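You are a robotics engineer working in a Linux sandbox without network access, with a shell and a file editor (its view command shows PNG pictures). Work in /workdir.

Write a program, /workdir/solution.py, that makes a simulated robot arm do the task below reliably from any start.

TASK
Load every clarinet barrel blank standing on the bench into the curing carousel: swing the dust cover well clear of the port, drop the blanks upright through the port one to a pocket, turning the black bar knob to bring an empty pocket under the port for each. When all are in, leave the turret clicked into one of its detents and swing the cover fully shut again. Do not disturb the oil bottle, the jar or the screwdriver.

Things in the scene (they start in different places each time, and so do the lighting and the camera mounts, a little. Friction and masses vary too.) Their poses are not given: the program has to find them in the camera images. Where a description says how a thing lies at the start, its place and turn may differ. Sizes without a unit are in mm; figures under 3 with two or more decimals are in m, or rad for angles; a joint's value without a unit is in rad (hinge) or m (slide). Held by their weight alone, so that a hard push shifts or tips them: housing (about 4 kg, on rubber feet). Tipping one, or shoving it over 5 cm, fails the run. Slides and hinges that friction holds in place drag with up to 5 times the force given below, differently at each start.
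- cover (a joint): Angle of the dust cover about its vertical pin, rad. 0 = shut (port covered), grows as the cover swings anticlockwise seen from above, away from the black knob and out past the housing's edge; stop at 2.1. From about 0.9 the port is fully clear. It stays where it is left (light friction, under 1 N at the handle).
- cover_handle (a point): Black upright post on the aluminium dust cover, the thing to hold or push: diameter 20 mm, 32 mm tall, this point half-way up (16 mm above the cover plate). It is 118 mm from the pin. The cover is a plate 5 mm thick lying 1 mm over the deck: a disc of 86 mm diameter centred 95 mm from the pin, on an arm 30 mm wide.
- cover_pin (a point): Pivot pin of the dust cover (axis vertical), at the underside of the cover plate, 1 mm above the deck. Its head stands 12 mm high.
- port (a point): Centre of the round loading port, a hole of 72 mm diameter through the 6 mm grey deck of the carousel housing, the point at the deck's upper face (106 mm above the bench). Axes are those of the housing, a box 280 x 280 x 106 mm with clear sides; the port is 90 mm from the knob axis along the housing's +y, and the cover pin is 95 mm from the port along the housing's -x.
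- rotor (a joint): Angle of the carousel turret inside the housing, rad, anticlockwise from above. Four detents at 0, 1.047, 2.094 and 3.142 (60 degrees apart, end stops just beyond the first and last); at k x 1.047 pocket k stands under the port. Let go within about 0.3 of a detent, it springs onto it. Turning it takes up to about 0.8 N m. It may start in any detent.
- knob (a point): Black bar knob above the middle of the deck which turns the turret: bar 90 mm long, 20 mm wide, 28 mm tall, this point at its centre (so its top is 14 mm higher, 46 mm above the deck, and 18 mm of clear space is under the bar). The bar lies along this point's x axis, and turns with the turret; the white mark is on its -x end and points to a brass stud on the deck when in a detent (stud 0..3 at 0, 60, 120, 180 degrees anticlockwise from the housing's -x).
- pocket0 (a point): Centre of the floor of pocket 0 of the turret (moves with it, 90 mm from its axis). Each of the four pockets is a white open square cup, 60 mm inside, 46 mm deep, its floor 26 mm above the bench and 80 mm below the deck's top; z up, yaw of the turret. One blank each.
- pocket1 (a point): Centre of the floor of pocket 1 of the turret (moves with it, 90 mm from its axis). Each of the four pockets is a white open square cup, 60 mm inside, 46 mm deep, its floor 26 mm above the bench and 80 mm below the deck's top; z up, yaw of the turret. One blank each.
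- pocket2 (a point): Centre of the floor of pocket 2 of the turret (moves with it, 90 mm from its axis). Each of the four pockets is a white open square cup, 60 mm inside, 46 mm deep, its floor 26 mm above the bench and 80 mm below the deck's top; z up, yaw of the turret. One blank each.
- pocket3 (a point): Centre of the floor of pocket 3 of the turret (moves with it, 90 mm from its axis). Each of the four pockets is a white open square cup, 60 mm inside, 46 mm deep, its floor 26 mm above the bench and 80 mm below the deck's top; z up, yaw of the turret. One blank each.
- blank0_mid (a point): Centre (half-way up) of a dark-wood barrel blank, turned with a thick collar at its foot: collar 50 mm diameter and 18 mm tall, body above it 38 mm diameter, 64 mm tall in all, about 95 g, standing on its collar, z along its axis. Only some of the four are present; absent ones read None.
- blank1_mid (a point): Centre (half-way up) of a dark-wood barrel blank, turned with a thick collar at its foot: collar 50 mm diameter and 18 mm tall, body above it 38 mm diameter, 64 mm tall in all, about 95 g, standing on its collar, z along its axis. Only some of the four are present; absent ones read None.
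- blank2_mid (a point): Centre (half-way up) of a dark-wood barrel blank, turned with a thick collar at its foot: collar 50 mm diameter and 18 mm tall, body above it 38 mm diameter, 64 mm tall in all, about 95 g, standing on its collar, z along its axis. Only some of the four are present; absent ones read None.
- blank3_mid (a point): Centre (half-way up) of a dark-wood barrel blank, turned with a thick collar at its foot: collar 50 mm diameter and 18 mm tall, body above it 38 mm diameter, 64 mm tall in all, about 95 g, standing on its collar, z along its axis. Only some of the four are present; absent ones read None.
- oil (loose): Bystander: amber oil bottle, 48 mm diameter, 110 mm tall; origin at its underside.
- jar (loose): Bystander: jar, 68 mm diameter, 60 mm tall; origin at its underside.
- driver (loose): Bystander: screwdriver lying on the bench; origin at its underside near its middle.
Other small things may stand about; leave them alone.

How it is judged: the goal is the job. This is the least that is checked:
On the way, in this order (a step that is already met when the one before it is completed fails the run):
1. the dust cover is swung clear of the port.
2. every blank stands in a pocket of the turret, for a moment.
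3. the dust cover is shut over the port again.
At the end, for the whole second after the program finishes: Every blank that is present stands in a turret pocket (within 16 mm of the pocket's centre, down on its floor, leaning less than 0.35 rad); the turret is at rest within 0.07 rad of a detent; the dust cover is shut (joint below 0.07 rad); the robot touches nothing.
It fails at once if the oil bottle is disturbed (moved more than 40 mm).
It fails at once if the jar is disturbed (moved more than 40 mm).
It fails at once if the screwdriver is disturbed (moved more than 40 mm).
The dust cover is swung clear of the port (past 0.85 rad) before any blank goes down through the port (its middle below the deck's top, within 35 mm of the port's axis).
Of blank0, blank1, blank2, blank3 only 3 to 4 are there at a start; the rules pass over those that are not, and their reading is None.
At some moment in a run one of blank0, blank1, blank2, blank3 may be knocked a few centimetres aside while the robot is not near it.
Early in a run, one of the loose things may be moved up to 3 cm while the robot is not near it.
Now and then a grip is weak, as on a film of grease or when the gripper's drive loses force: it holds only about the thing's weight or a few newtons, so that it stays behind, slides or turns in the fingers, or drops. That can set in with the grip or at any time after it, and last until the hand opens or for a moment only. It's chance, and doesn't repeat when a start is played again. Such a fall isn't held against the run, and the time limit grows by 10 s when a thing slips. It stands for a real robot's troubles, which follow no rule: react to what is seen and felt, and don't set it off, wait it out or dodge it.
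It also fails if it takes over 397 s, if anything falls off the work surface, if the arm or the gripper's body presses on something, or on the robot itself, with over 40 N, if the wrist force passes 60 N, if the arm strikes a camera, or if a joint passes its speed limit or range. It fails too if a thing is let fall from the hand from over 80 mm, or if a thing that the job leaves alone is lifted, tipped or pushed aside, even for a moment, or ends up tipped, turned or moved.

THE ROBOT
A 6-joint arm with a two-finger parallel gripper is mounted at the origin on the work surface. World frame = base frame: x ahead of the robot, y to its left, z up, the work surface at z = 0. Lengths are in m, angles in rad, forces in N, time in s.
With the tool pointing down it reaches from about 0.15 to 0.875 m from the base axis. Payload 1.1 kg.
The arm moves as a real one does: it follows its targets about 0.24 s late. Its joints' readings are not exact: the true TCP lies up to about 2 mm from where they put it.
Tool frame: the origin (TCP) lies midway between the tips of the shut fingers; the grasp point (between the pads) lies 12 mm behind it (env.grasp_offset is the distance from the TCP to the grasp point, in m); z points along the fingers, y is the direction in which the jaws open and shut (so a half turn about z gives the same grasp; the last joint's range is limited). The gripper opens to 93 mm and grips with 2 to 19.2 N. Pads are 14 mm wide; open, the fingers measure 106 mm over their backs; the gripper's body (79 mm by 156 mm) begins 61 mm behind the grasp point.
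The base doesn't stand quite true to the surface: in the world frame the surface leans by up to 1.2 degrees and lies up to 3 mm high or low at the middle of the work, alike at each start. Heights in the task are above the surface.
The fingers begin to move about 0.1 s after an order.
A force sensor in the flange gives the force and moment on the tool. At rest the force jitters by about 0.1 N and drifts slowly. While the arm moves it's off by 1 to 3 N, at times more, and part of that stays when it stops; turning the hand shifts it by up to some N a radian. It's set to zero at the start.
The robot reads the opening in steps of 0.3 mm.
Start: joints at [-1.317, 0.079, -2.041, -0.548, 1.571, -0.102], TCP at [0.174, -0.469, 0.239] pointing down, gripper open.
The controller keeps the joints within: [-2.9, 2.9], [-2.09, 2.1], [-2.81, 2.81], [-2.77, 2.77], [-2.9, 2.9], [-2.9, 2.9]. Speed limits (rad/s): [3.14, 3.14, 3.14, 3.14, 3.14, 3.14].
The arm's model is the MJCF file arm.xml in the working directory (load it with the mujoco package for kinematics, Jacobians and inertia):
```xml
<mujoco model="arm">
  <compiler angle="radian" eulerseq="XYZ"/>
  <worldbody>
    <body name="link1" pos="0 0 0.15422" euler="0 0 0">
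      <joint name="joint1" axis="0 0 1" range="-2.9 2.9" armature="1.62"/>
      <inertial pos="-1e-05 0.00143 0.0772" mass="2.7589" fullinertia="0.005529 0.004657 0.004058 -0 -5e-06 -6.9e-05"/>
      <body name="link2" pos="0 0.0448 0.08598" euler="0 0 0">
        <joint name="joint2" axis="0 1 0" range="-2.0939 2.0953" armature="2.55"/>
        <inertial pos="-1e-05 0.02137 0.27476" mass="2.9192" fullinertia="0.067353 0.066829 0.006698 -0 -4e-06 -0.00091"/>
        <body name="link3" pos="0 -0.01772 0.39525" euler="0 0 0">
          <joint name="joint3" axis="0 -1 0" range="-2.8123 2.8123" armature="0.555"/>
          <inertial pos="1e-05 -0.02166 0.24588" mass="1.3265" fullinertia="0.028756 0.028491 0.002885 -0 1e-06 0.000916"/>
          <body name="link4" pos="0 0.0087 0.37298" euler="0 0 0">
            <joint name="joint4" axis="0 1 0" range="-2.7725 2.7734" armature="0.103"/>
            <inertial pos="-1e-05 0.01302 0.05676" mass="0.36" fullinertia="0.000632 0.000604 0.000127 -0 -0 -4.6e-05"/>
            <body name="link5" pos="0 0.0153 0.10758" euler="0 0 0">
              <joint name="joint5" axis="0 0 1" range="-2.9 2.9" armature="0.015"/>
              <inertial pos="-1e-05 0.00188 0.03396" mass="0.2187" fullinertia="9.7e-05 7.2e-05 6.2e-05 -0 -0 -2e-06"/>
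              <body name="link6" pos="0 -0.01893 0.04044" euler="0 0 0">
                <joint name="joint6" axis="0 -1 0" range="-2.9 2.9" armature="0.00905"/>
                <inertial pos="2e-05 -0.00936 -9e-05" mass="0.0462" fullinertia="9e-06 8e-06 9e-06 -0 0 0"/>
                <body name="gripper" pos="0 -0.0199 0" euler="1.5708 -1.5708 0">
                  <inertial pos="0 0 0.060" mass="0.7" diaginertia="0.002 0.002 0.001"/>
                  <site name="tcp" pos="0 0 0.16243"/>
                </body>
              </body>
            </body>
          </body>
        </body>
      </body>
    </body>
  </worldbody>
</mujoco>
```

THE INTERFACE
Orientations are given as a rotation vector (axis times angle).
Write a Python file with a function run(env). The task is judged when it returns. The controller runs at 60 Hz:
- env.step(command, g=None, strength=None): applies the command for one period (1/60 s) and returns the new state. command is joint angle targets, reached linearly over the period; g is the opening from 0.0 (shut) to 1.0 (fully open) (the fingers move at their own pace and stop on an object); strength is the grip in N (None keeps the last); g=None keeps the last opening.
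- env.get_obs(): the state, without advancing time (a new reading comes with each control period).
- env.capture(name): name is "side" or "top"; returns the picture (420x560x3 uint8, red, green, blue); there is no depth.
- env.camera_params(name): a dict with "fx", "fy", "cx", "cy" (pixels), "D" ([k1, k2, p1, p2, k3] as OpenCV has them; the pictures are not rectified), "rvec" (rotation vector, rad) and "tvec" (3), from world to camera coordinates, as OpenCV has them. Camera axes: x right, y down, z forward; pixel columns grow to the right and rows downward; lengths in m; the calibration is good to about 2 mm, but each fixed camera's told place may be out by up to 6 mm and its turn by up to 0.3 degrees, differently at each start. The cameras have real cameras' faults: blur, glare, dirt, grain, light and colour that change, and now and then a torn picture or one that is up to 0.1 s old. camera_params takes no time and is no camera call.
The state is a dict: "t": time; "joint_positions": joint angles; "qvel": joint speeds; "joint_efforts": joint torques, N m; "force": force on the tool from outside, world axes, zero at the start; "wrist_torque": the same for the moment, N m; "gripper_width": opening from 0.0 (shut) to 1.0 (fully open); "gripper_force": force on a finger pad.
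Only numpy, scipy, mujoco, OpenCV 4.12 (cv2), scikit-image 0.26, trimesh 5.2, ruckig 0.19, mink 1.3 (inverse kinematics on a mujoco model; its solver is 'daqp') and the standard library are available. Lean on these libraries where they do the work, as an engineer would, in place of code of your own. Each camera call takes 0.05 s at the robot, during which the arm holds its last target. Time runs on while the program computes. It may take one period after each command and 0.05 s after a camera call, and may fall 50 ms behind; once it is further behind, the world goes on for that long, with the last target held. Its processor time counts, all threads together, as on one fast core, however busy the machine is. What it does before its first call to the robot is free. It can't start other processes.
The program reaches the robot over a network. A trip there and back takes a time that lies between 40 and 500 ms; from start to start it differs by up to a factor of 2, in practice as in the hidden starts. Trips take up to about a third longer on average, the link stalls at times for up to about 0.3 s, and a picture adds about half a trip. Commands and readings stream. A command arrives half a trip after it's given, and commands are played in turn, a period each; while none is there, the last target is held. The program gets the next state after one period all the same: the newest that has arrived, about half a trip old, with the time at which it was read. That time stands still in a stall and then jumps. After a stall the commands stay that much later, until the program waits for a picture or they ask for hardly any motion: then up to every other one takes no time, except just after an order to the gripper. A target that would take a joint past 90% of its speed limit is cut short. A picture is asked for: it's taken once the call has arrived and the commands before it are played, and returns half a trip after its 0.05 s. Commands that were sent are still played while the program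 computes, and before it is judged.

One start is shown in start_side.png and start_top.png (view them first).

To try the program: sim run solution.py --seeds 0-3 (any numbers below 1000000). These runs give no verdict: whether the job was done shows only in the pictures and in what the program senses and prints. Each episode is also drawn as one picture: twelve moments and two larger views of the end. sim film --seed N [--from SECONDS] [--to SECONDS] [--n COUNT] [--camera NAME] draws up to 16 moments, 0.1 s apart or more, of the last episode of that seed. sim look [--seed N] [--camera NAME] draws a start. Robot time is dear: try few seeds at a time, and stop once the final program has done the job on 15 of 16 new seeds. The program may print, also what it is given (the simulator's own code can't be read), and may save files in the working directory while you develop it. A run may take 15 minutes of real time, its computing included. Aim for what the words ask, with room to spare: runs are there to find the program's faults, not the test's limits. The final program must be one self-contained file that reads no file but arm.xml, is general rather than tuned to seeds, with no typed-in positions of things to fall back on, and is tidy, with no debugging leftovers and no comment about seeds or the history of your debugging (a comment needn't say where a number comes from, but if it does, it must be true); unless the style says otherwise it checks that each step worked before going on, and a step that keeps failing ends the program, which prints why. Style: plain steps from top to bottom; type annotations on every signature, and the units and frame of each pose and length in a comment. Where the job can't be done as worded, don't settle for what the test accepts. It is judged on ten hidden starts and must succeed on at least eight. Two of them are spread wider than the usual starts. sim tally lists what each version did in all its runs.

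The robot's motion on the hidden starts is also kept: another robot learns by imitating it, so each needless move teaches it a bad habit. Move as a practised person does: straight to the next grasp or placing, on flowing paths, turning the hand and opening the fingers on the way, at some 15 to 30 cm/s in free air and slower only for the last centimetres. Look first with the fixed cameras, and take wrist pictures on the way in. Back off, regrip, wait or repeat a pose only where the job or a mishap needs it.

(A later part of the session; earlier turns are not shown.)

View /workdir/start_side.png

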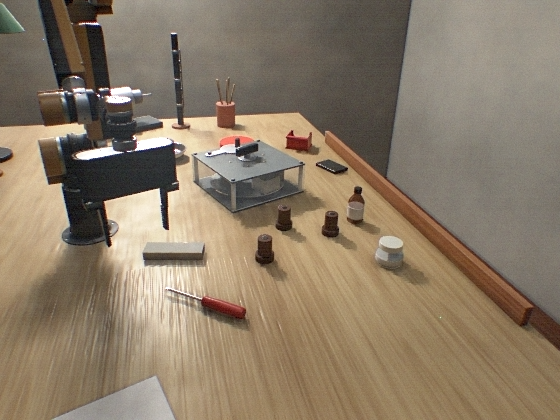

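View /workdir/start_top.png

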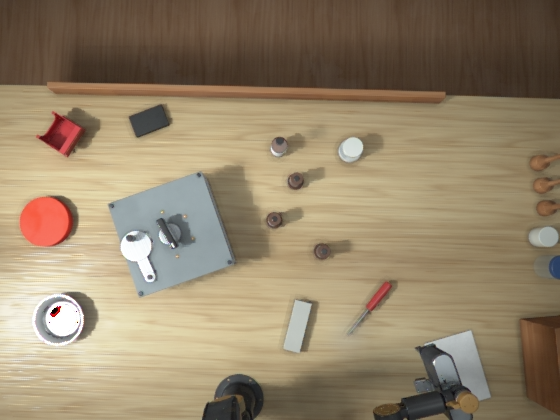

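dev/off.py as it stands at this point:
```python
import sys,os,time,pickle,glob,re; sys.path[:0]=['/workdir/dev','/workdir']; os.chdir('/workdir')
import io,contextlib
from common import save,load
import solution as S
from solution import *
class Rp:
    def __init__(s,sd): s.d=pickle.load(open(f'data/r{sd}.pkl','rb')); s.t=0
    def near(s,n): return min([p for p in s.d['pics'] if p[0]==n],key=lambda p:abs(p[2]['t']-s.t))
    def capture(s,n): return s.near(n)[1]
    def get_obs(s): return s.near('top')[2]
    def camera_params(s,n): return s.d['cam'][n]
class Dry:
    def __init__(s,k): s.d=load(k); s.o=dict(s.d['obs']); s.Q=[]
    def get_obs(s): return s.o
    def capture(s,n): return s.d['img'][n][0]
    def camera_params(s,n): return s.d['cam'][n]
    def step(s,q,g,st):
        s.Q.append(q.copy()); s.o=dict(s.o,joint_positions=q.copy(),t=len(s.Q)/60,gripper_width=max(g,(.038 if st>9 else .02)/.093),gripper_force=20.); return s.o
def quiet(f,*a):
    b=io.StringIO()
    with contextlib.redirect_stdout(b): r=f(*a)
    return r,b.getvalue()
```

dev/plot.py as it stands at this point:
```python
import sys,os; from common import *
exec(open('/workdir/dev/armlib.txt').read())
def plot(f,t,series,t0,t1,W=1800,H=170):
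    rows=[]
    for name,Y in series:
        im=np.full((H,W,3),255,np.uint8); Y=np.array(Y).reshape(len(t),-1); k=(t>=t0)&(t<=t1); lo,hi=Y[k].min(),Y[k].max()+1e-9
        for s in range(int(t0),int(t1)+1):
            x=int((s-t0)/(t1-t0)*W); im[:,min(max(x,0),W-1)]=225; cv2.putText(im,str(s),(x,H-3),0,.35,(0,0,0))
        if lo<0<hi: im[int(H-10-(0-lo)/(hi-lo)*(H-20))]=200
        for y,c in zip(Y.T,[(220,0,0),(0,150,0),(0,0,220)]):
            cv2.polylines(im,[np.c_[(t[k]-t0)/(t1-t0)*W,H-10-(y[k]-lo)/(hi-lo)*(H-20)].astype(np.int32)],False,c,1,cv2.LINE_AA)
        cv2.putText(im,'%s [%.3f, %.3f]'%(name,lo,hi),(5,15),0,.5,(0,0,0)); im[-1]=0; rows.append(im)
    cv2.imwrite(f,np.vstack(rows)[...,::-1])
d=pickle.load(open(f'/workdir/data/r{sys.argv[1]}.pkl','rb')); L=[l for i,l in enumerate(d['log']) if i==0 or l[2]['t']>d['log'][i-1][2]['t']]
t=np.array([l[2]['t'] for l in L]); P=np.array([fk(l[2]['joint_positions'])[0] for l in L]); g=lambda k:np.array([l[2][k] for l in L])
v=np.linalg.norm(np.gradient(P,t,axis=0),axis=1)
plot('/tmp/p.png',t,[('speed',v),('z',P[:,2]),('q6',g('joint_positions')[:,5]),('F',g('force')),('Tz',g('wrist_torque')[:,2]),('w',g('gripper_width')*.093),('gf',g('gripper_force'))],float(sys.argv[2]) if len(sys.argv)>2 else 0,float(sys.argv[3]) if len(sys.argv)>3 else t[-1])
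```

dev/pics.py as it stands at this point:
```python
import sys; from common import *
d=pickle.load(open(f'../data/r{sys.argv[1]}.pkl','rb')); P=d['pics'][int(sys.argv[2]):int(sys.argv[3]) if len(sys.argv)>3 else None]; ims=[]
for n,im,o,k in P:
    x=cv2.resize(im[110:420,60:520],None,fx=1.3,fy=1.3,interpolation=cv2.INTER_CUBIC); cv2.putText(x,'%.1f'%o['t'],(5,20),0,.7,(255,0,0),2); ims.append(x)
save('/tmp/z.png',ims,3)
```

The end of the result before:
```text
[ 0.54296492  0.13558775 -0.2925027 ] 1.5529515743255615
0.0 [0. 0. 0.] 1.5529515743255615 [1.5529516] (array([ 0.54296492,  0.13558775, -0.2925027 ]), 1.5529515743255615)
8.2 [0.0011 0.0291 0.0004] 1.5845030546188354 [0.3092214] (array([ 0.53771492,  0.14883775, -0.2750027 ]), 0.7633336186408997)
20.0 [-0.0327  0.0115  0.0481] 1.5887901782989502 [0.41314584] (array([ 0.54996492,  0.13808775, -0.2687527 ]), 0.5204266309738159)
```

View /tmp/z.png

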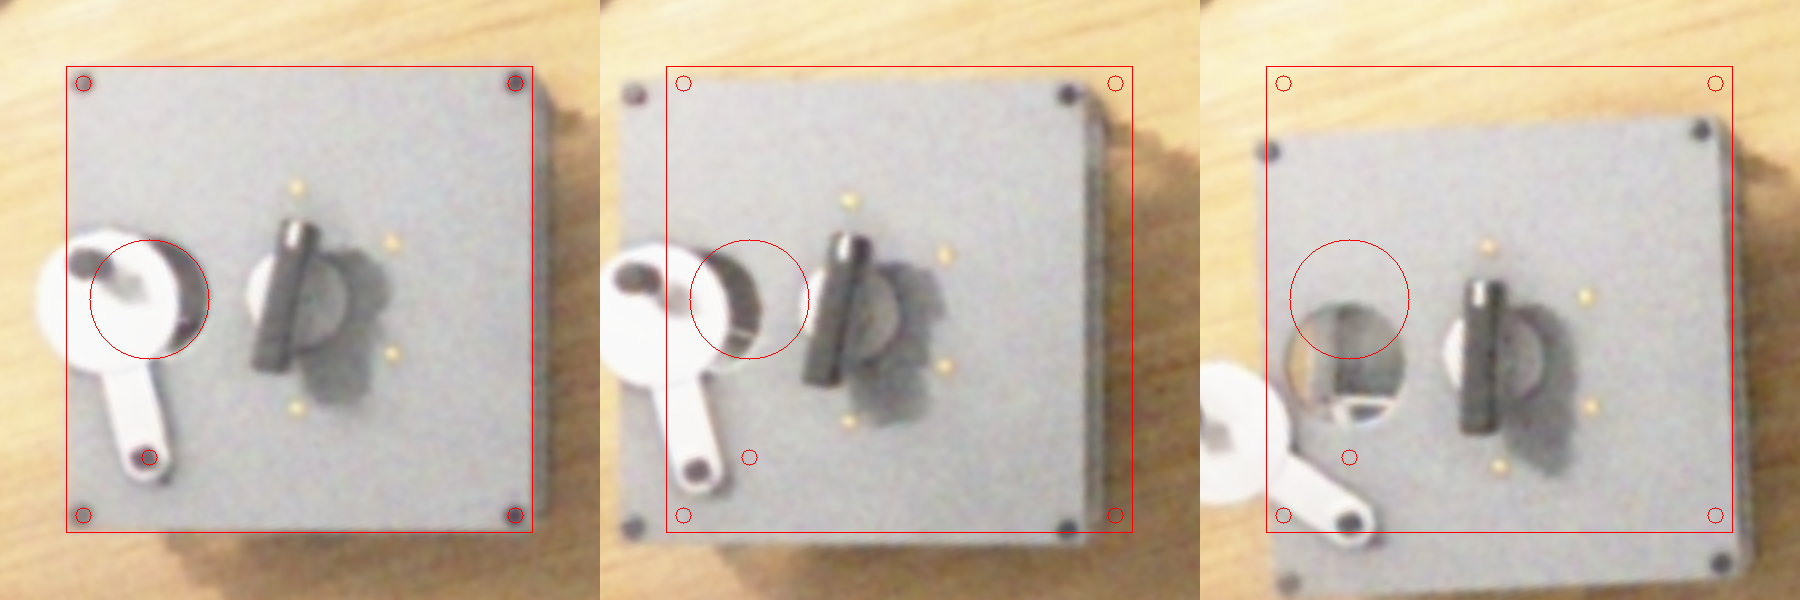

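```bash
cd /workdir/dev && cat > t_mv.py <<'P'
from off import *
for sd in range(2,19):
    e=Rp(sd); arm=Arm(e); sc,o=quiet(survey,arm); p0=sc.picture
    red=cv2.GaussianBlur(p0.redness,(0,0),2).copy(); red[:,:290]=0; red[:200]=0; red[:,470:]=0; y,x=np.unravel_index(red.argmax(),red.shape)
    things=[('H',p0.project(np.r_[on_housing(sc.housing,np.array([.13,-.13])),.106]))]+[('by',p0.project(np.r_[b[:2],b[3]*.8])) for b in sc.bystanders]+[('dr',np.array([x,y]))]+[('bl',p0.project(b.place+[0,0,.04])) for b in sc.blanks]
    out=[]
    for name,c in things:
        x,y=np.rint(c).astype(int); T=p0.colour[y-14:y+15,x-14:x+15]; last=0.5
        if min(x,y)<45 or x>515 or y>375: continue
        for n,im,o,k in e.d['pics'][2:]:
            if n!='top' or o['t']>45: continue
            e.t=o['t']; p=Picture(e,'top'); r=cv2.matchTemplate(p.colour[y-44:y+45,x-44:x+45],T,cv2.TM_CCOEFF_NORMED); _,m,_,l=cv2.minMaxLoc(r)
            d=np.hypot(l[0]-30,l[1]-30)
            if m>.85 and d<1.5: last=e.t
            elif m>.88 and r[30,30]<m-.08 and d<(13 if name=='bl' else 16): out.append('%s %.0fmm in %.1f-%.1f'%(name,d*2.9,last,e.t)); break
    print(sd,out)
P
python t_mv.py; cd ..; sim film --seed 16 --from 0 --to 4.5 --n 16 --camera top
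```

```text
2 []
3 []
4 ['bl 16mm in 0.5-5.2']
5 []
6 []
7 []
8 []
9 []
10 []
11 []
12 []
13 []
14 []
15 []
16 ['H 29mm in 0.5-5.3']
17 ['bl 29mm in 10.1-16.4']
18 []
picture: /workdir/pics/part_4_16.png
```

View /workdir/pics/part_4_16.png

```bash
cd /workdir; sim film --seed 4 --from 0 --to 6 --n 16 --camera top
```

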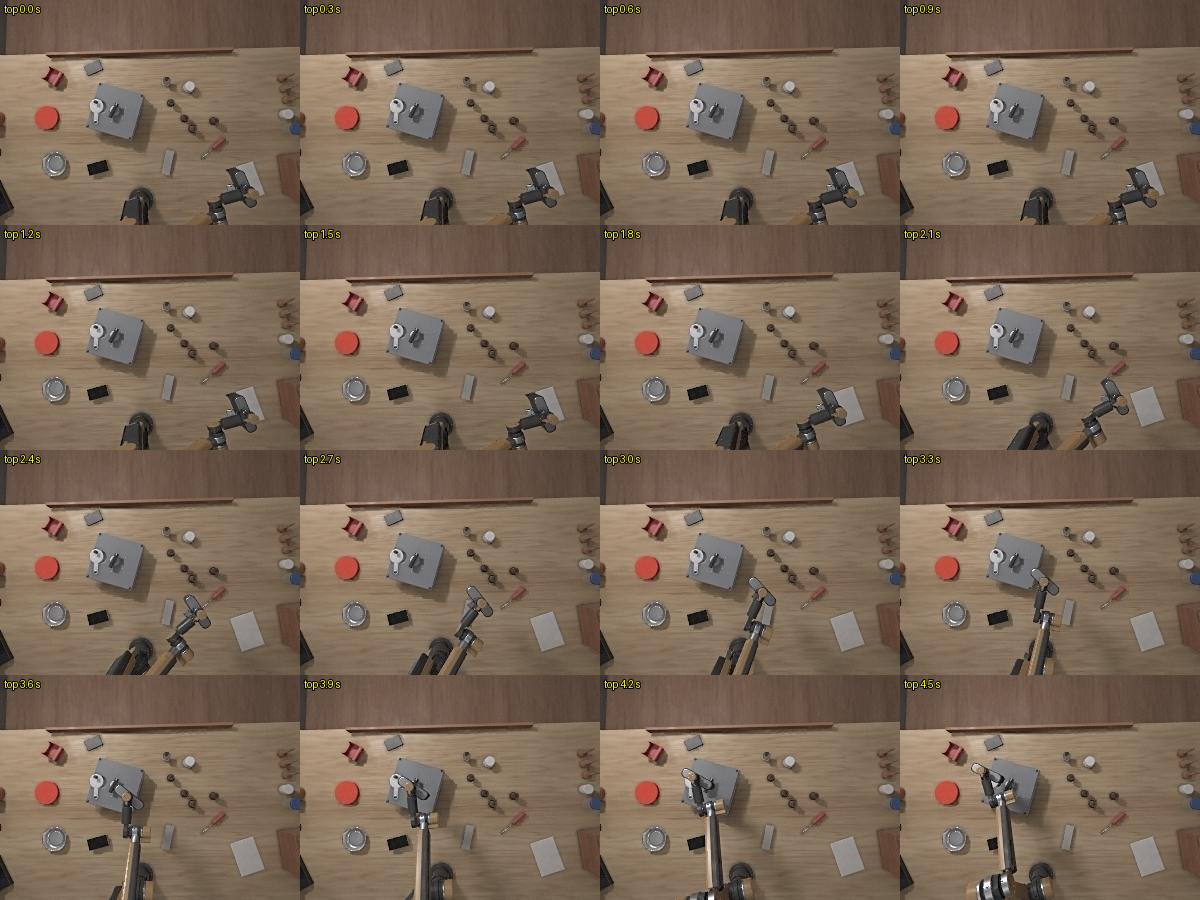

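```text
picture: /workdir/pics/part_5_4.png
```

```bash
cd /workdir; python - <<'P'
import cv2,numpy as np
for f in('pics/part_4_16.png','pics/part_5_4.png'):
    im=cv2.imread(f).astype(np.float32); T=[im[r*225:(r+1)*225,c*300:(c+1)*300] for r in range(4) for c in range(4)]
    print(f,[int((np.abs(T[i]-T[i-1]).max(2)[20:140,60:240]>30).sum()) for i in range(1,16)])
P
```

```text
pics/part_4_16.png [0, 0, 0, 0, 0, 0, 0, 0, 18, 110, 251, 462, 677, 1613, 1121]
pics/part_5_4.png [0, 0, 0, 0, 0, 0, 117, 303, 627, 1026, 1280, 350, 141, 14, 297]
```

```bash
cd /workdir; sim film --seed 16 --from 3.5 --to 5.0 --n 16 --camera top; sim film --seed 4 --from 3.8 --to 5.3 --n 16 --camera top; python - <<'P'
import cv2,numpy as np,glob,os
fs=sorted(glob.glob('pics/part_*'),key=os.path.getmtime)[-2:]; print(fs)
im=cv2.imread(fs[0]); T=[im[r*225:(r+1)*225,c*300:(c+1)*300] for r in range(4) for c in range(4)]
Z=[np.vstack([cv2.resize(t[:14,:100],None,fx=3.6,fy=2),cv2.resize(t[70:150,60:160],None,fx=3.6,fy=3.6,interpolation=cv2.INTER_CUBIC)]) for t in T]
cv2.imwrite('/tmp/z.png',np.vstack([np.hstack(Z[i:i+4]) for i in range(0,16,4)]))
im=cv2.imread(fs[1]).astype(np.float32); T=[im[r*225:(r+1)*225,c*300:(c+1)*300] for r in range(4) for c in range(4)]
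print([int((np.abs(T[i]-T[i-1]).max(2)[20:140,160:240]>25).sum()) for i in range(1,16)])
P
cd dev; python - <<'P'
from off import *
e=Rp(16); a=Arm(e)
for l in e.d['log'][140:260:6]:
    a.state=l[2]; print('%.2f'%l[2]['t'],a.measure()[0].round(3),l[2]['force'].round(1))
P
```

View /tmp/z.png

```text
picture: /workdir/pics/part_6_16.png
picture: /workdir/pics/part_7_4.png
['pics/part_6_16.png', 'pics/part_7_4.png']
[0, 3, 2, 4, 1, 1, 0, 4, 5, 1, 2, 0, 0, 0, 0]
3.27 [ 0.422 -0.057  0.219] [-0.2  0.1  0.1]
3.40 [ 0.44  -0.025  0.217] [ 0.2 -0.3  0.5]
3.48 [ 0.45  -0.008  0.215] [ 0.3 -0.6  0.3]
3.59 [0.466 0.019 0.214] [ 0.8 -0.4  0.5]
3.70 [0.482 0.046 0.212] [ 0.5 -0.2  0.4]
3.79 [0.495 0.069 0.21 ] [ 0.7 -0.7  0.3]
3.88 [0.509 0.092 0.209] [ 1.1 -0.1  1.5]
4.00 [0.527 0.121 0.207] [ 0.5 -0.9 -0.6]
4.09 [0.54  0.145 0.205] [ 1.2  0.7 -0.3]
4.19 [0.555 0.17  0.202] [ 1.6 -0.9  0.6]
4.30 [0.571 0.197 0.197] [1.2 0.  0.9]
4.39 [0.583 0.217 0.188] [0.7 1.1 0.6]
4.49 [0.591 0.233 0.175] [1.2 0.2 0.9]
4.57 [0.594 0.239 0.164] [2.1 0.7 0.1]
4.68 [0.597 0.244 0.15 ] [1.1 0.1 0.3]
4.80 [0.6   0.248 0.141] [3.4 1.7 3.1]
5.35 [0.599 0.247 0.122] [1.8 0.7 0.6]
5.46 [0.599 0.247 0.122] [1.9 0.7 0.6]
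5.55 [0.599 0.247 0.122] [1.8 0.3 0.5]
5.66 [0.599 0.247 0.122] [1.8 0.7 0.7]
```

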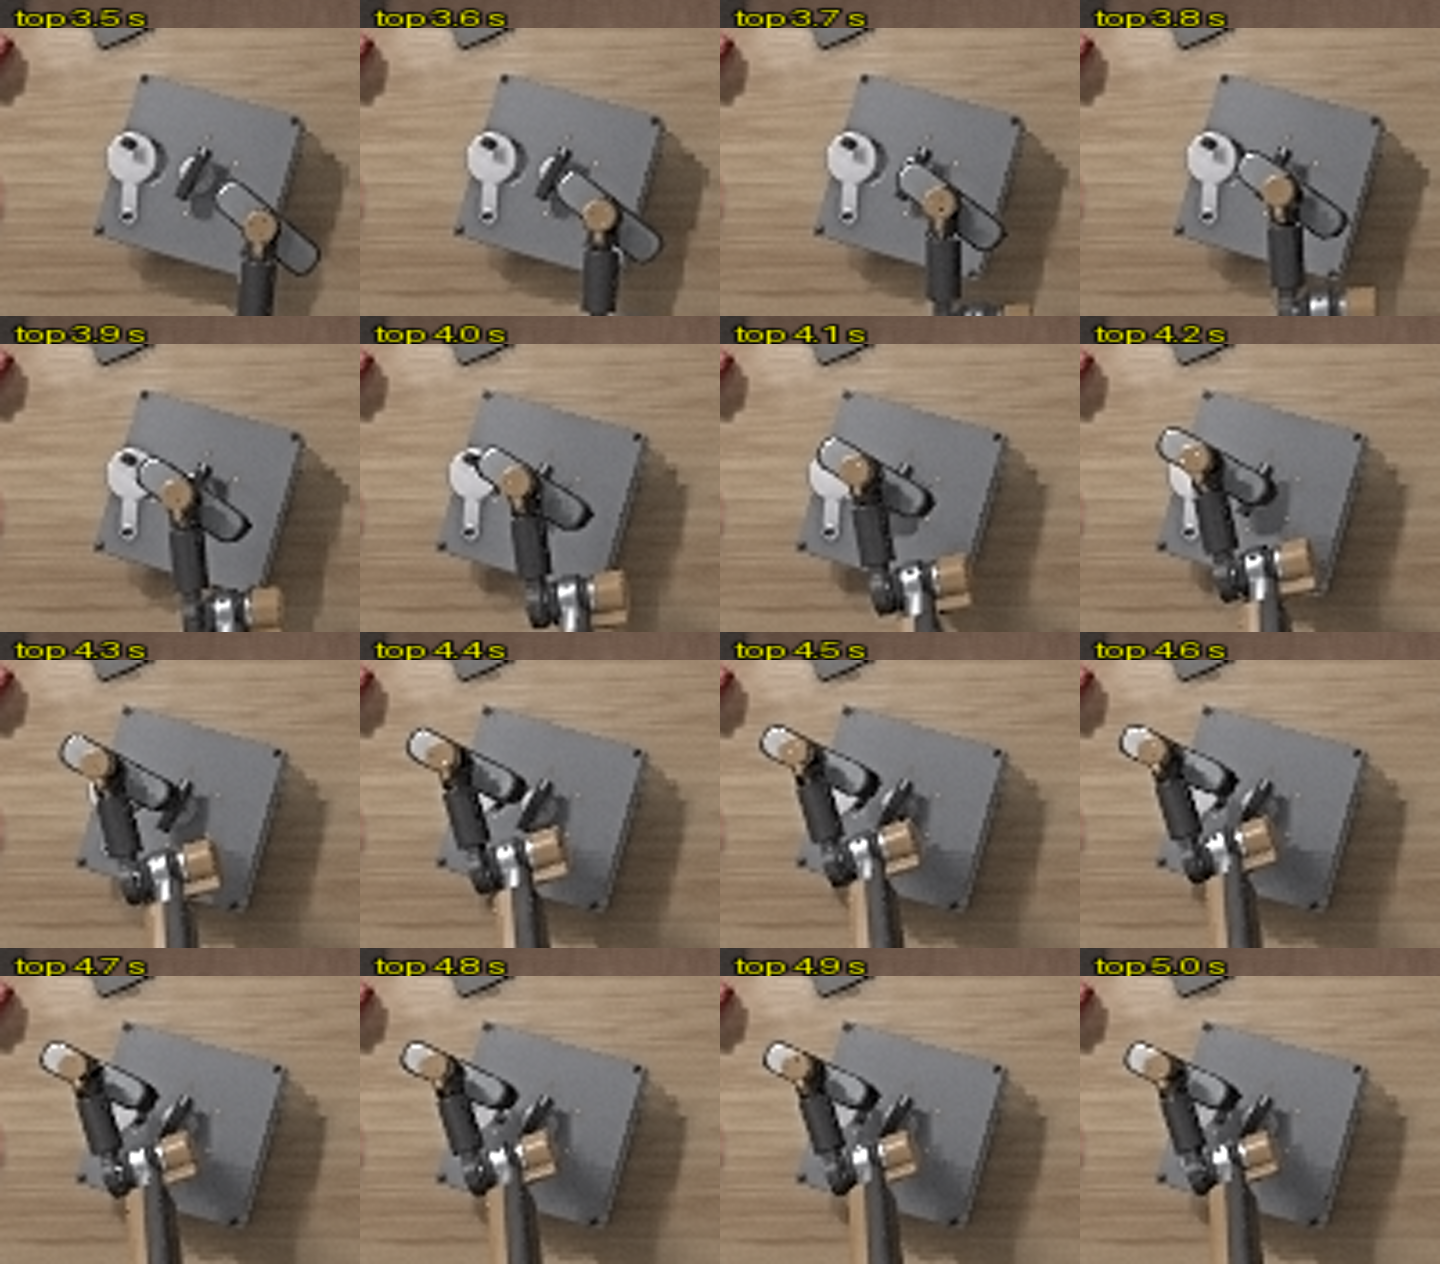

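```bash
cd /workdir && sed -n '/^def swing_cover/,/^def set_turret/p' solution.py; cd dev; python plot.py 17 35 72; python pics.py 17 9 15
```

View /tmp/p.png

View /tmp/z.png

```text
def swing_cover(arm: Arm, scene: Scene, angle: float) -> bool:
    """Swing the cover to an angle (rad) by its handle; whether the handle stayed in the jaws."""
    def lost() -> bool:
        return arm.opening < HANDLE_RADIUS

    start, end = scene.housing[2] + scene.cover, scene.housing[2] + angle
    pin = scene.spot(PIN, HANDLE_TOP)
    handle, arrival = pin + HANDLE_ARM * heading(start), pin + HANDLE_ARM * heading(end)
    options = []
    for across in np.pi / 2 + np.pi * np.arange(-1, 3):  # the pads face along the handle's arc
        first = np.clip(arm.target[YAW], start + across - 0.4, start + across + 0.4)
        last = np.clip(first, end + across - 0.4, end + across + 0.4)
        barred = feasible_yaw(handle, first) != first or feasible_yaw(arrival, last) != last
        options.append((barred, abs(first - arm.target[YAW]) + abs(last - first), first, last))
    _, _, first, last = min(options)
    reach(arm, scene, np.r_[handle, COVER_TOP + 0.01, first, 0, 0.046])
    arm.close(8.0)
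    look(arm, scene)
    held = abs(arm.gripped() - 2 * HANDLE_RADIUS) < 0.007
    if held:
        pin = scene.spot(PIN, HANDLE_TOP)
        lever = arm.target[:2] - pin
        path = line(arm.target, changed(arm.target, YAW, last))
        angles = line(np.array(unwrapped(bearing(lever), start)), np.array(end))
        path[:, :2] = pin + np.linalg.norm(lever) * heading(angles).T
        held = arm.follow(path, 0.18, lost)
        arm.hold(SETTLE - 0.1)
    arm.hold(0.1, 0.036)
    return held


def set_cover(arm: Arm, scene: Scene, angle: float) -> None:
    """Swing the cover to an angle (rad), trying again if the handle gets away."""
    for _ in range(ATTEMPTS):
        if swing_cover(arm, scene, angle):
            scene.cover = angle
            report(arm, f"cover swung to {angle:.2f} rad")
            return
        report(arm, "the cover's handle was not held")
        withdraw(arm, scene, 0.3)
    raise Failure("the cover's handle keeps getting away")


def push_knob(arm: Arm, scene: Scene, angle: float, way: int) -> bool:
    """Push the turret one way round (+1 or -1) to an angle (rad), and look while it settles.

    One finger pushes on each end of the bar. Returns whether they still feel it at the end.
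    """
    def jammed() -> bool:
        return abs(arm.state["wrist_torque"][Z]) > 2.5

    opening, slack, give = 0.072, 0.18, 0.02  # m; rad clear of the bar at first; rad lost to load
    corner = np.hypot(opening / 2, PAD_HALF_WIDTH)
    touch = np.arcsin(BAR_HALF_WIDTH / corner) + np.arcsin(PAD_HALF_WIDTH / corner)  # jaws to bar
    axis = scene.spot(np.zeros(2), BAR_TOP)
    bar = scene.housing[2] + np.pi * np.arange(-2, 4)
    first, last = bar + scene.rotor - way * (touch + slack), bar + angle - way * (touch - give)
    barred = (feasible_yaw(axis, first) != first) | (feasible_yaw(axis, last) != last)
    turning = np.abs(first - arm.target[YAW]) + 0.5 * np.abs(last - np.pi - scene.housing[2])
    best = np.argmin(turning + 100 * barred)
    reach(arm, scene, np.r_[axis, BAR_TOP - 0.02, first[best], 0, opening])
    path = line(arm.target, changed(arm.target, YAW, last[best]))
    if not arm.follow(path, np.where(np.abs(path[:, YAW] - last[best]) < 0.1, 0.07, 0.19), jammed):
        arm.follow(line(arm.target, changed(arm.target, YAW, arm.target[YAW] - 0.6 * way)), CRUISE)
        raise Failure("the turret is jammed")
    arm.hold(SETTLE)
    look(arm, scene)
    felt = arm.state["gripper_force"] > 0.5 and abs(arm.opening - opening) < 0.002
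    arm.hold(PERIOD, opening + 0.008)
    return felt


def set_turret(arm: Arm, scene: Scene, pocket: int) -> None:
```

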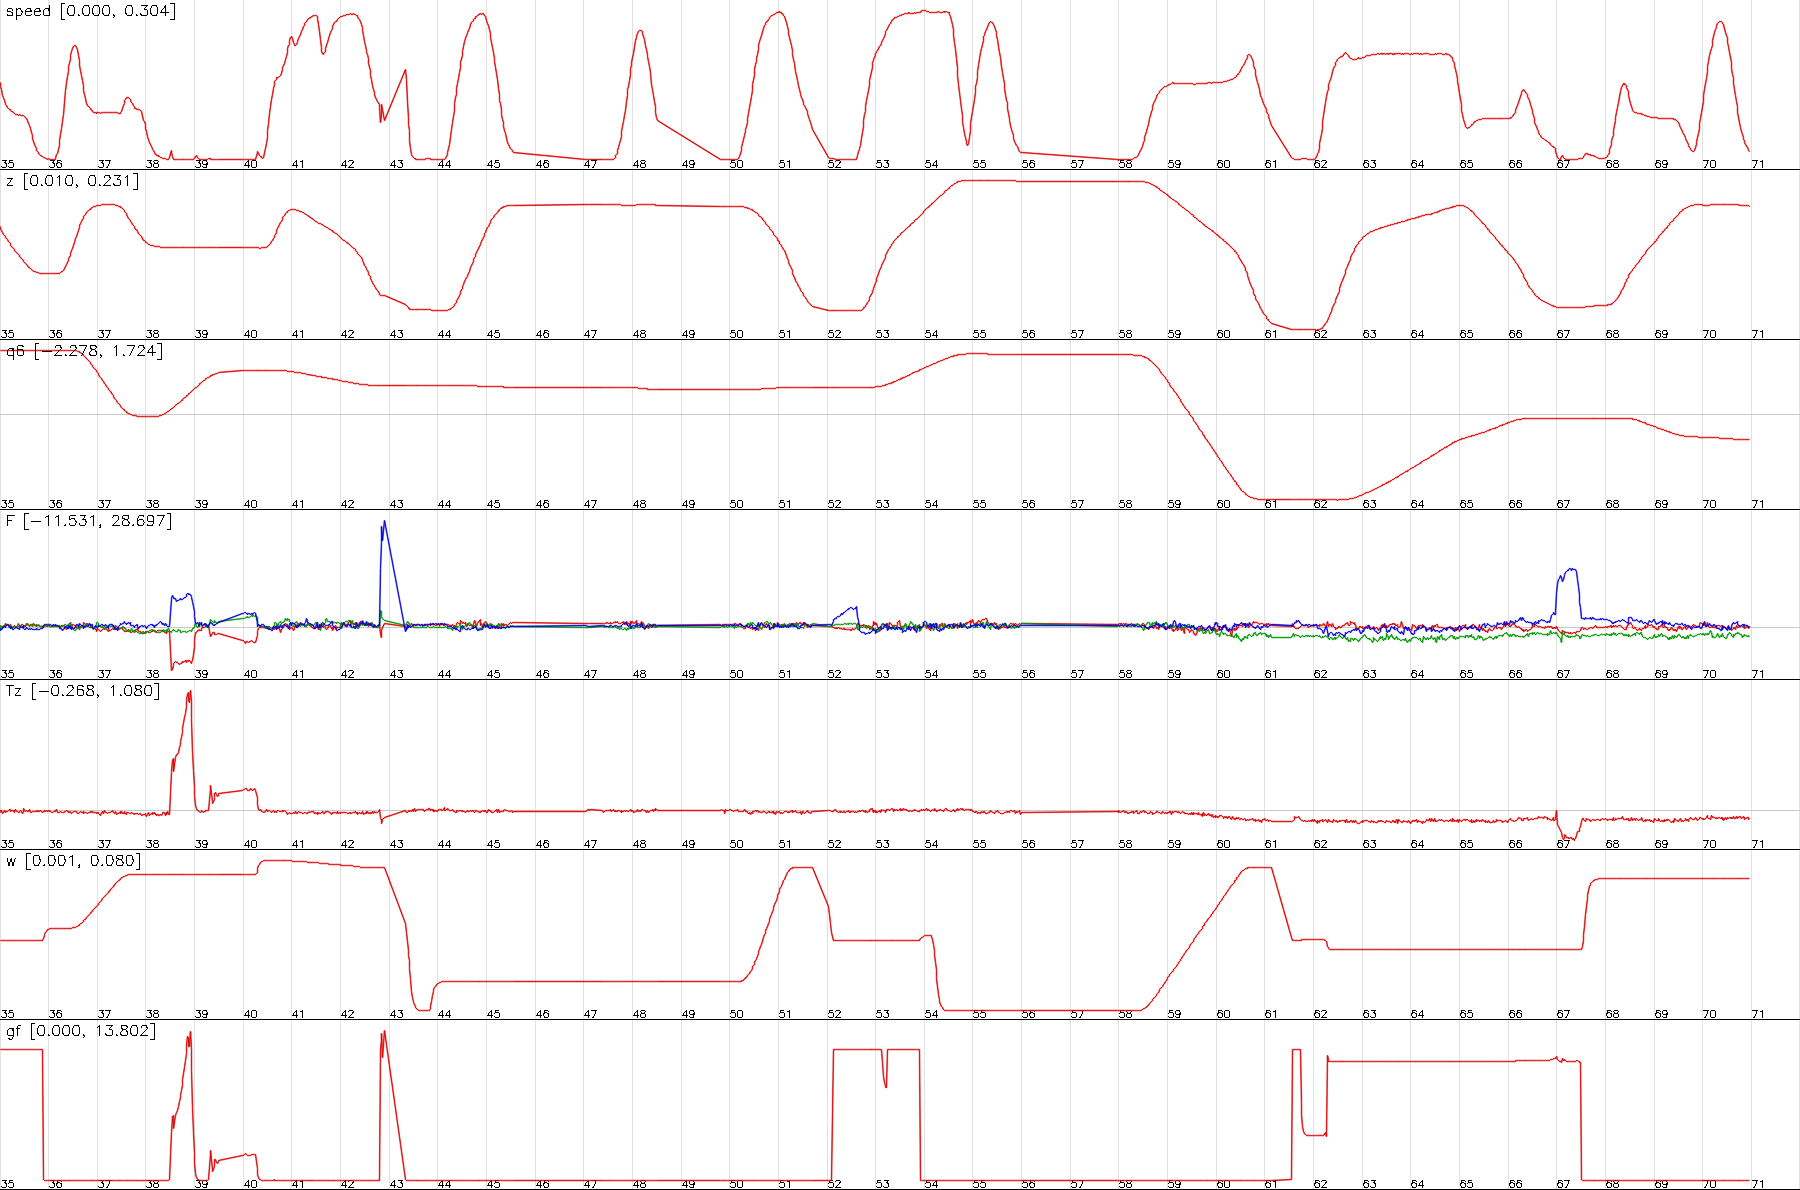

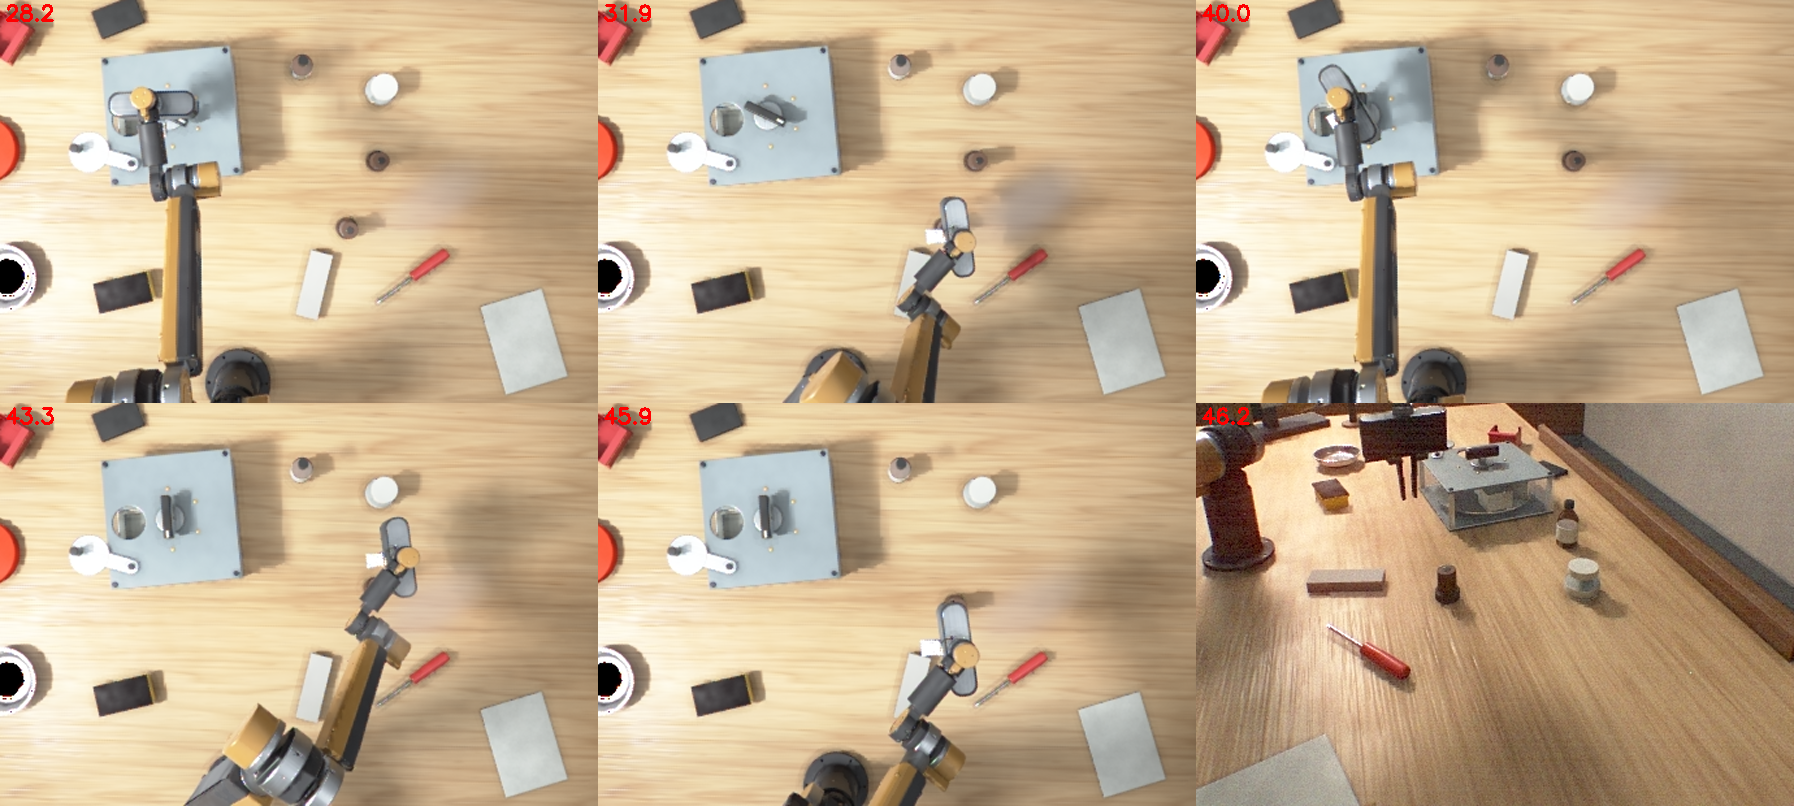

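```bash
cd /workdir/dev && cat > t_kn.py <<'P'
from off import *
for sd in map(int,sys.argv[1:]):
    e=Rp(sd); arm=Arm(e); sc,o=quiet(survey,arm); B=np.array([b.place[:2] for b in sc.blanks]); out=[]
    for n,im,o,k in e.d['pics'][2:]:
        if n!='top': continue
        arm.state=o; tcp,_=arm.measure()
        if .03<tcp[2]<.06:
            d=np.linalg.norm(B-tcp[:2],axis=1); out.append('%.0fs b%d %.0f'%(o['t'],d.argmin(),d.min()*1e3))
    print(sd,out)
P
python t_kn.py 2 3 4 5 6 7 8 9 10 11 12 13 14 15 16 17 18; cd ..;  sim film --seed 17 --from 40 --to 43 --n 16 --camera top; python - <<'P'
import cv2,numpy as np,glob,os
fs=sorted(glob.glob('pics/part_*'),key=os.path.getmtime)[-1:]
im=cv2.imread(fs[0]); T=[im[r*225:(r+1)*225,c*300:(c+1)*300] for r in range(4) for c in range(4)]
Z=[np.vstack([cv2.resize(t[:14,:120],None,fx=3,fy=2),cv2.resize(t[80:160,100:220],None,fx=3,fy=3,interpolation=cv2.INTER_CUBIC)]) for t in T]
cv2.imwrite('/tmp/z.png',np.vstack([np.hstack(Z[i:i+4]) for i in range(0,16,4)]))
P
```

View /tmp/z.png

```text
2 ['14s b3 6', '26s b1 7', '38s b2 6', '52s b0 6']
3 ['13s b3 5', '24s b0 5', '36s b2 6', '42s b0 57', '55s b1 6', '61s b1 6']
4 ['14s b3 17', '24s b2 5', '37s b1 6', '49s b0 6', '68s b0 12', '76s b0 12', '84s b0 13', '92s b0 13', '101s b0 14']
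5 ['15s b0 1', '27s b1 2', '40s b2 2']
6 ['14s b2 4', '26s b0 5', '39s b1 68']
7 ['13s b2 4']
8 ['15s b1 5']
9 ['13s b0 8']
10 ['14s b2 2', '33s b3 3', '47s b0 3', '54s b0 41', '66s b1 46']
11 ['14s b1 7', '47s b2 59']
12 ['14s b2 2', '24s b3 2', '36s b0 2', '48s b1 74']
13 ['13s b2 5', '26s b0 5', '36s b1 4', '49s b3 4']
14 ['13s b3 4', '23s b0 4', '34s b2 4', '46s b1 4']
15 ['14s b0 2', '21s b0 4', '32s b1 1', '44s b2 71']
16 ['20s b0 6', '49s b1 208', '56s b1 209', '76s b1 208', '82s b1 208', '106s b1 208']
17 ['13s b2 7', '20s b2 22', '32s b1 8', '43s b0 16', '52s b1 71', '75s b2 489']
18 ['14s b3 2', '28s b2 2', '41s b0 2', '54s b1 48', '74s b2 87']
picture: /workdir/pics/part_8_17.png
```

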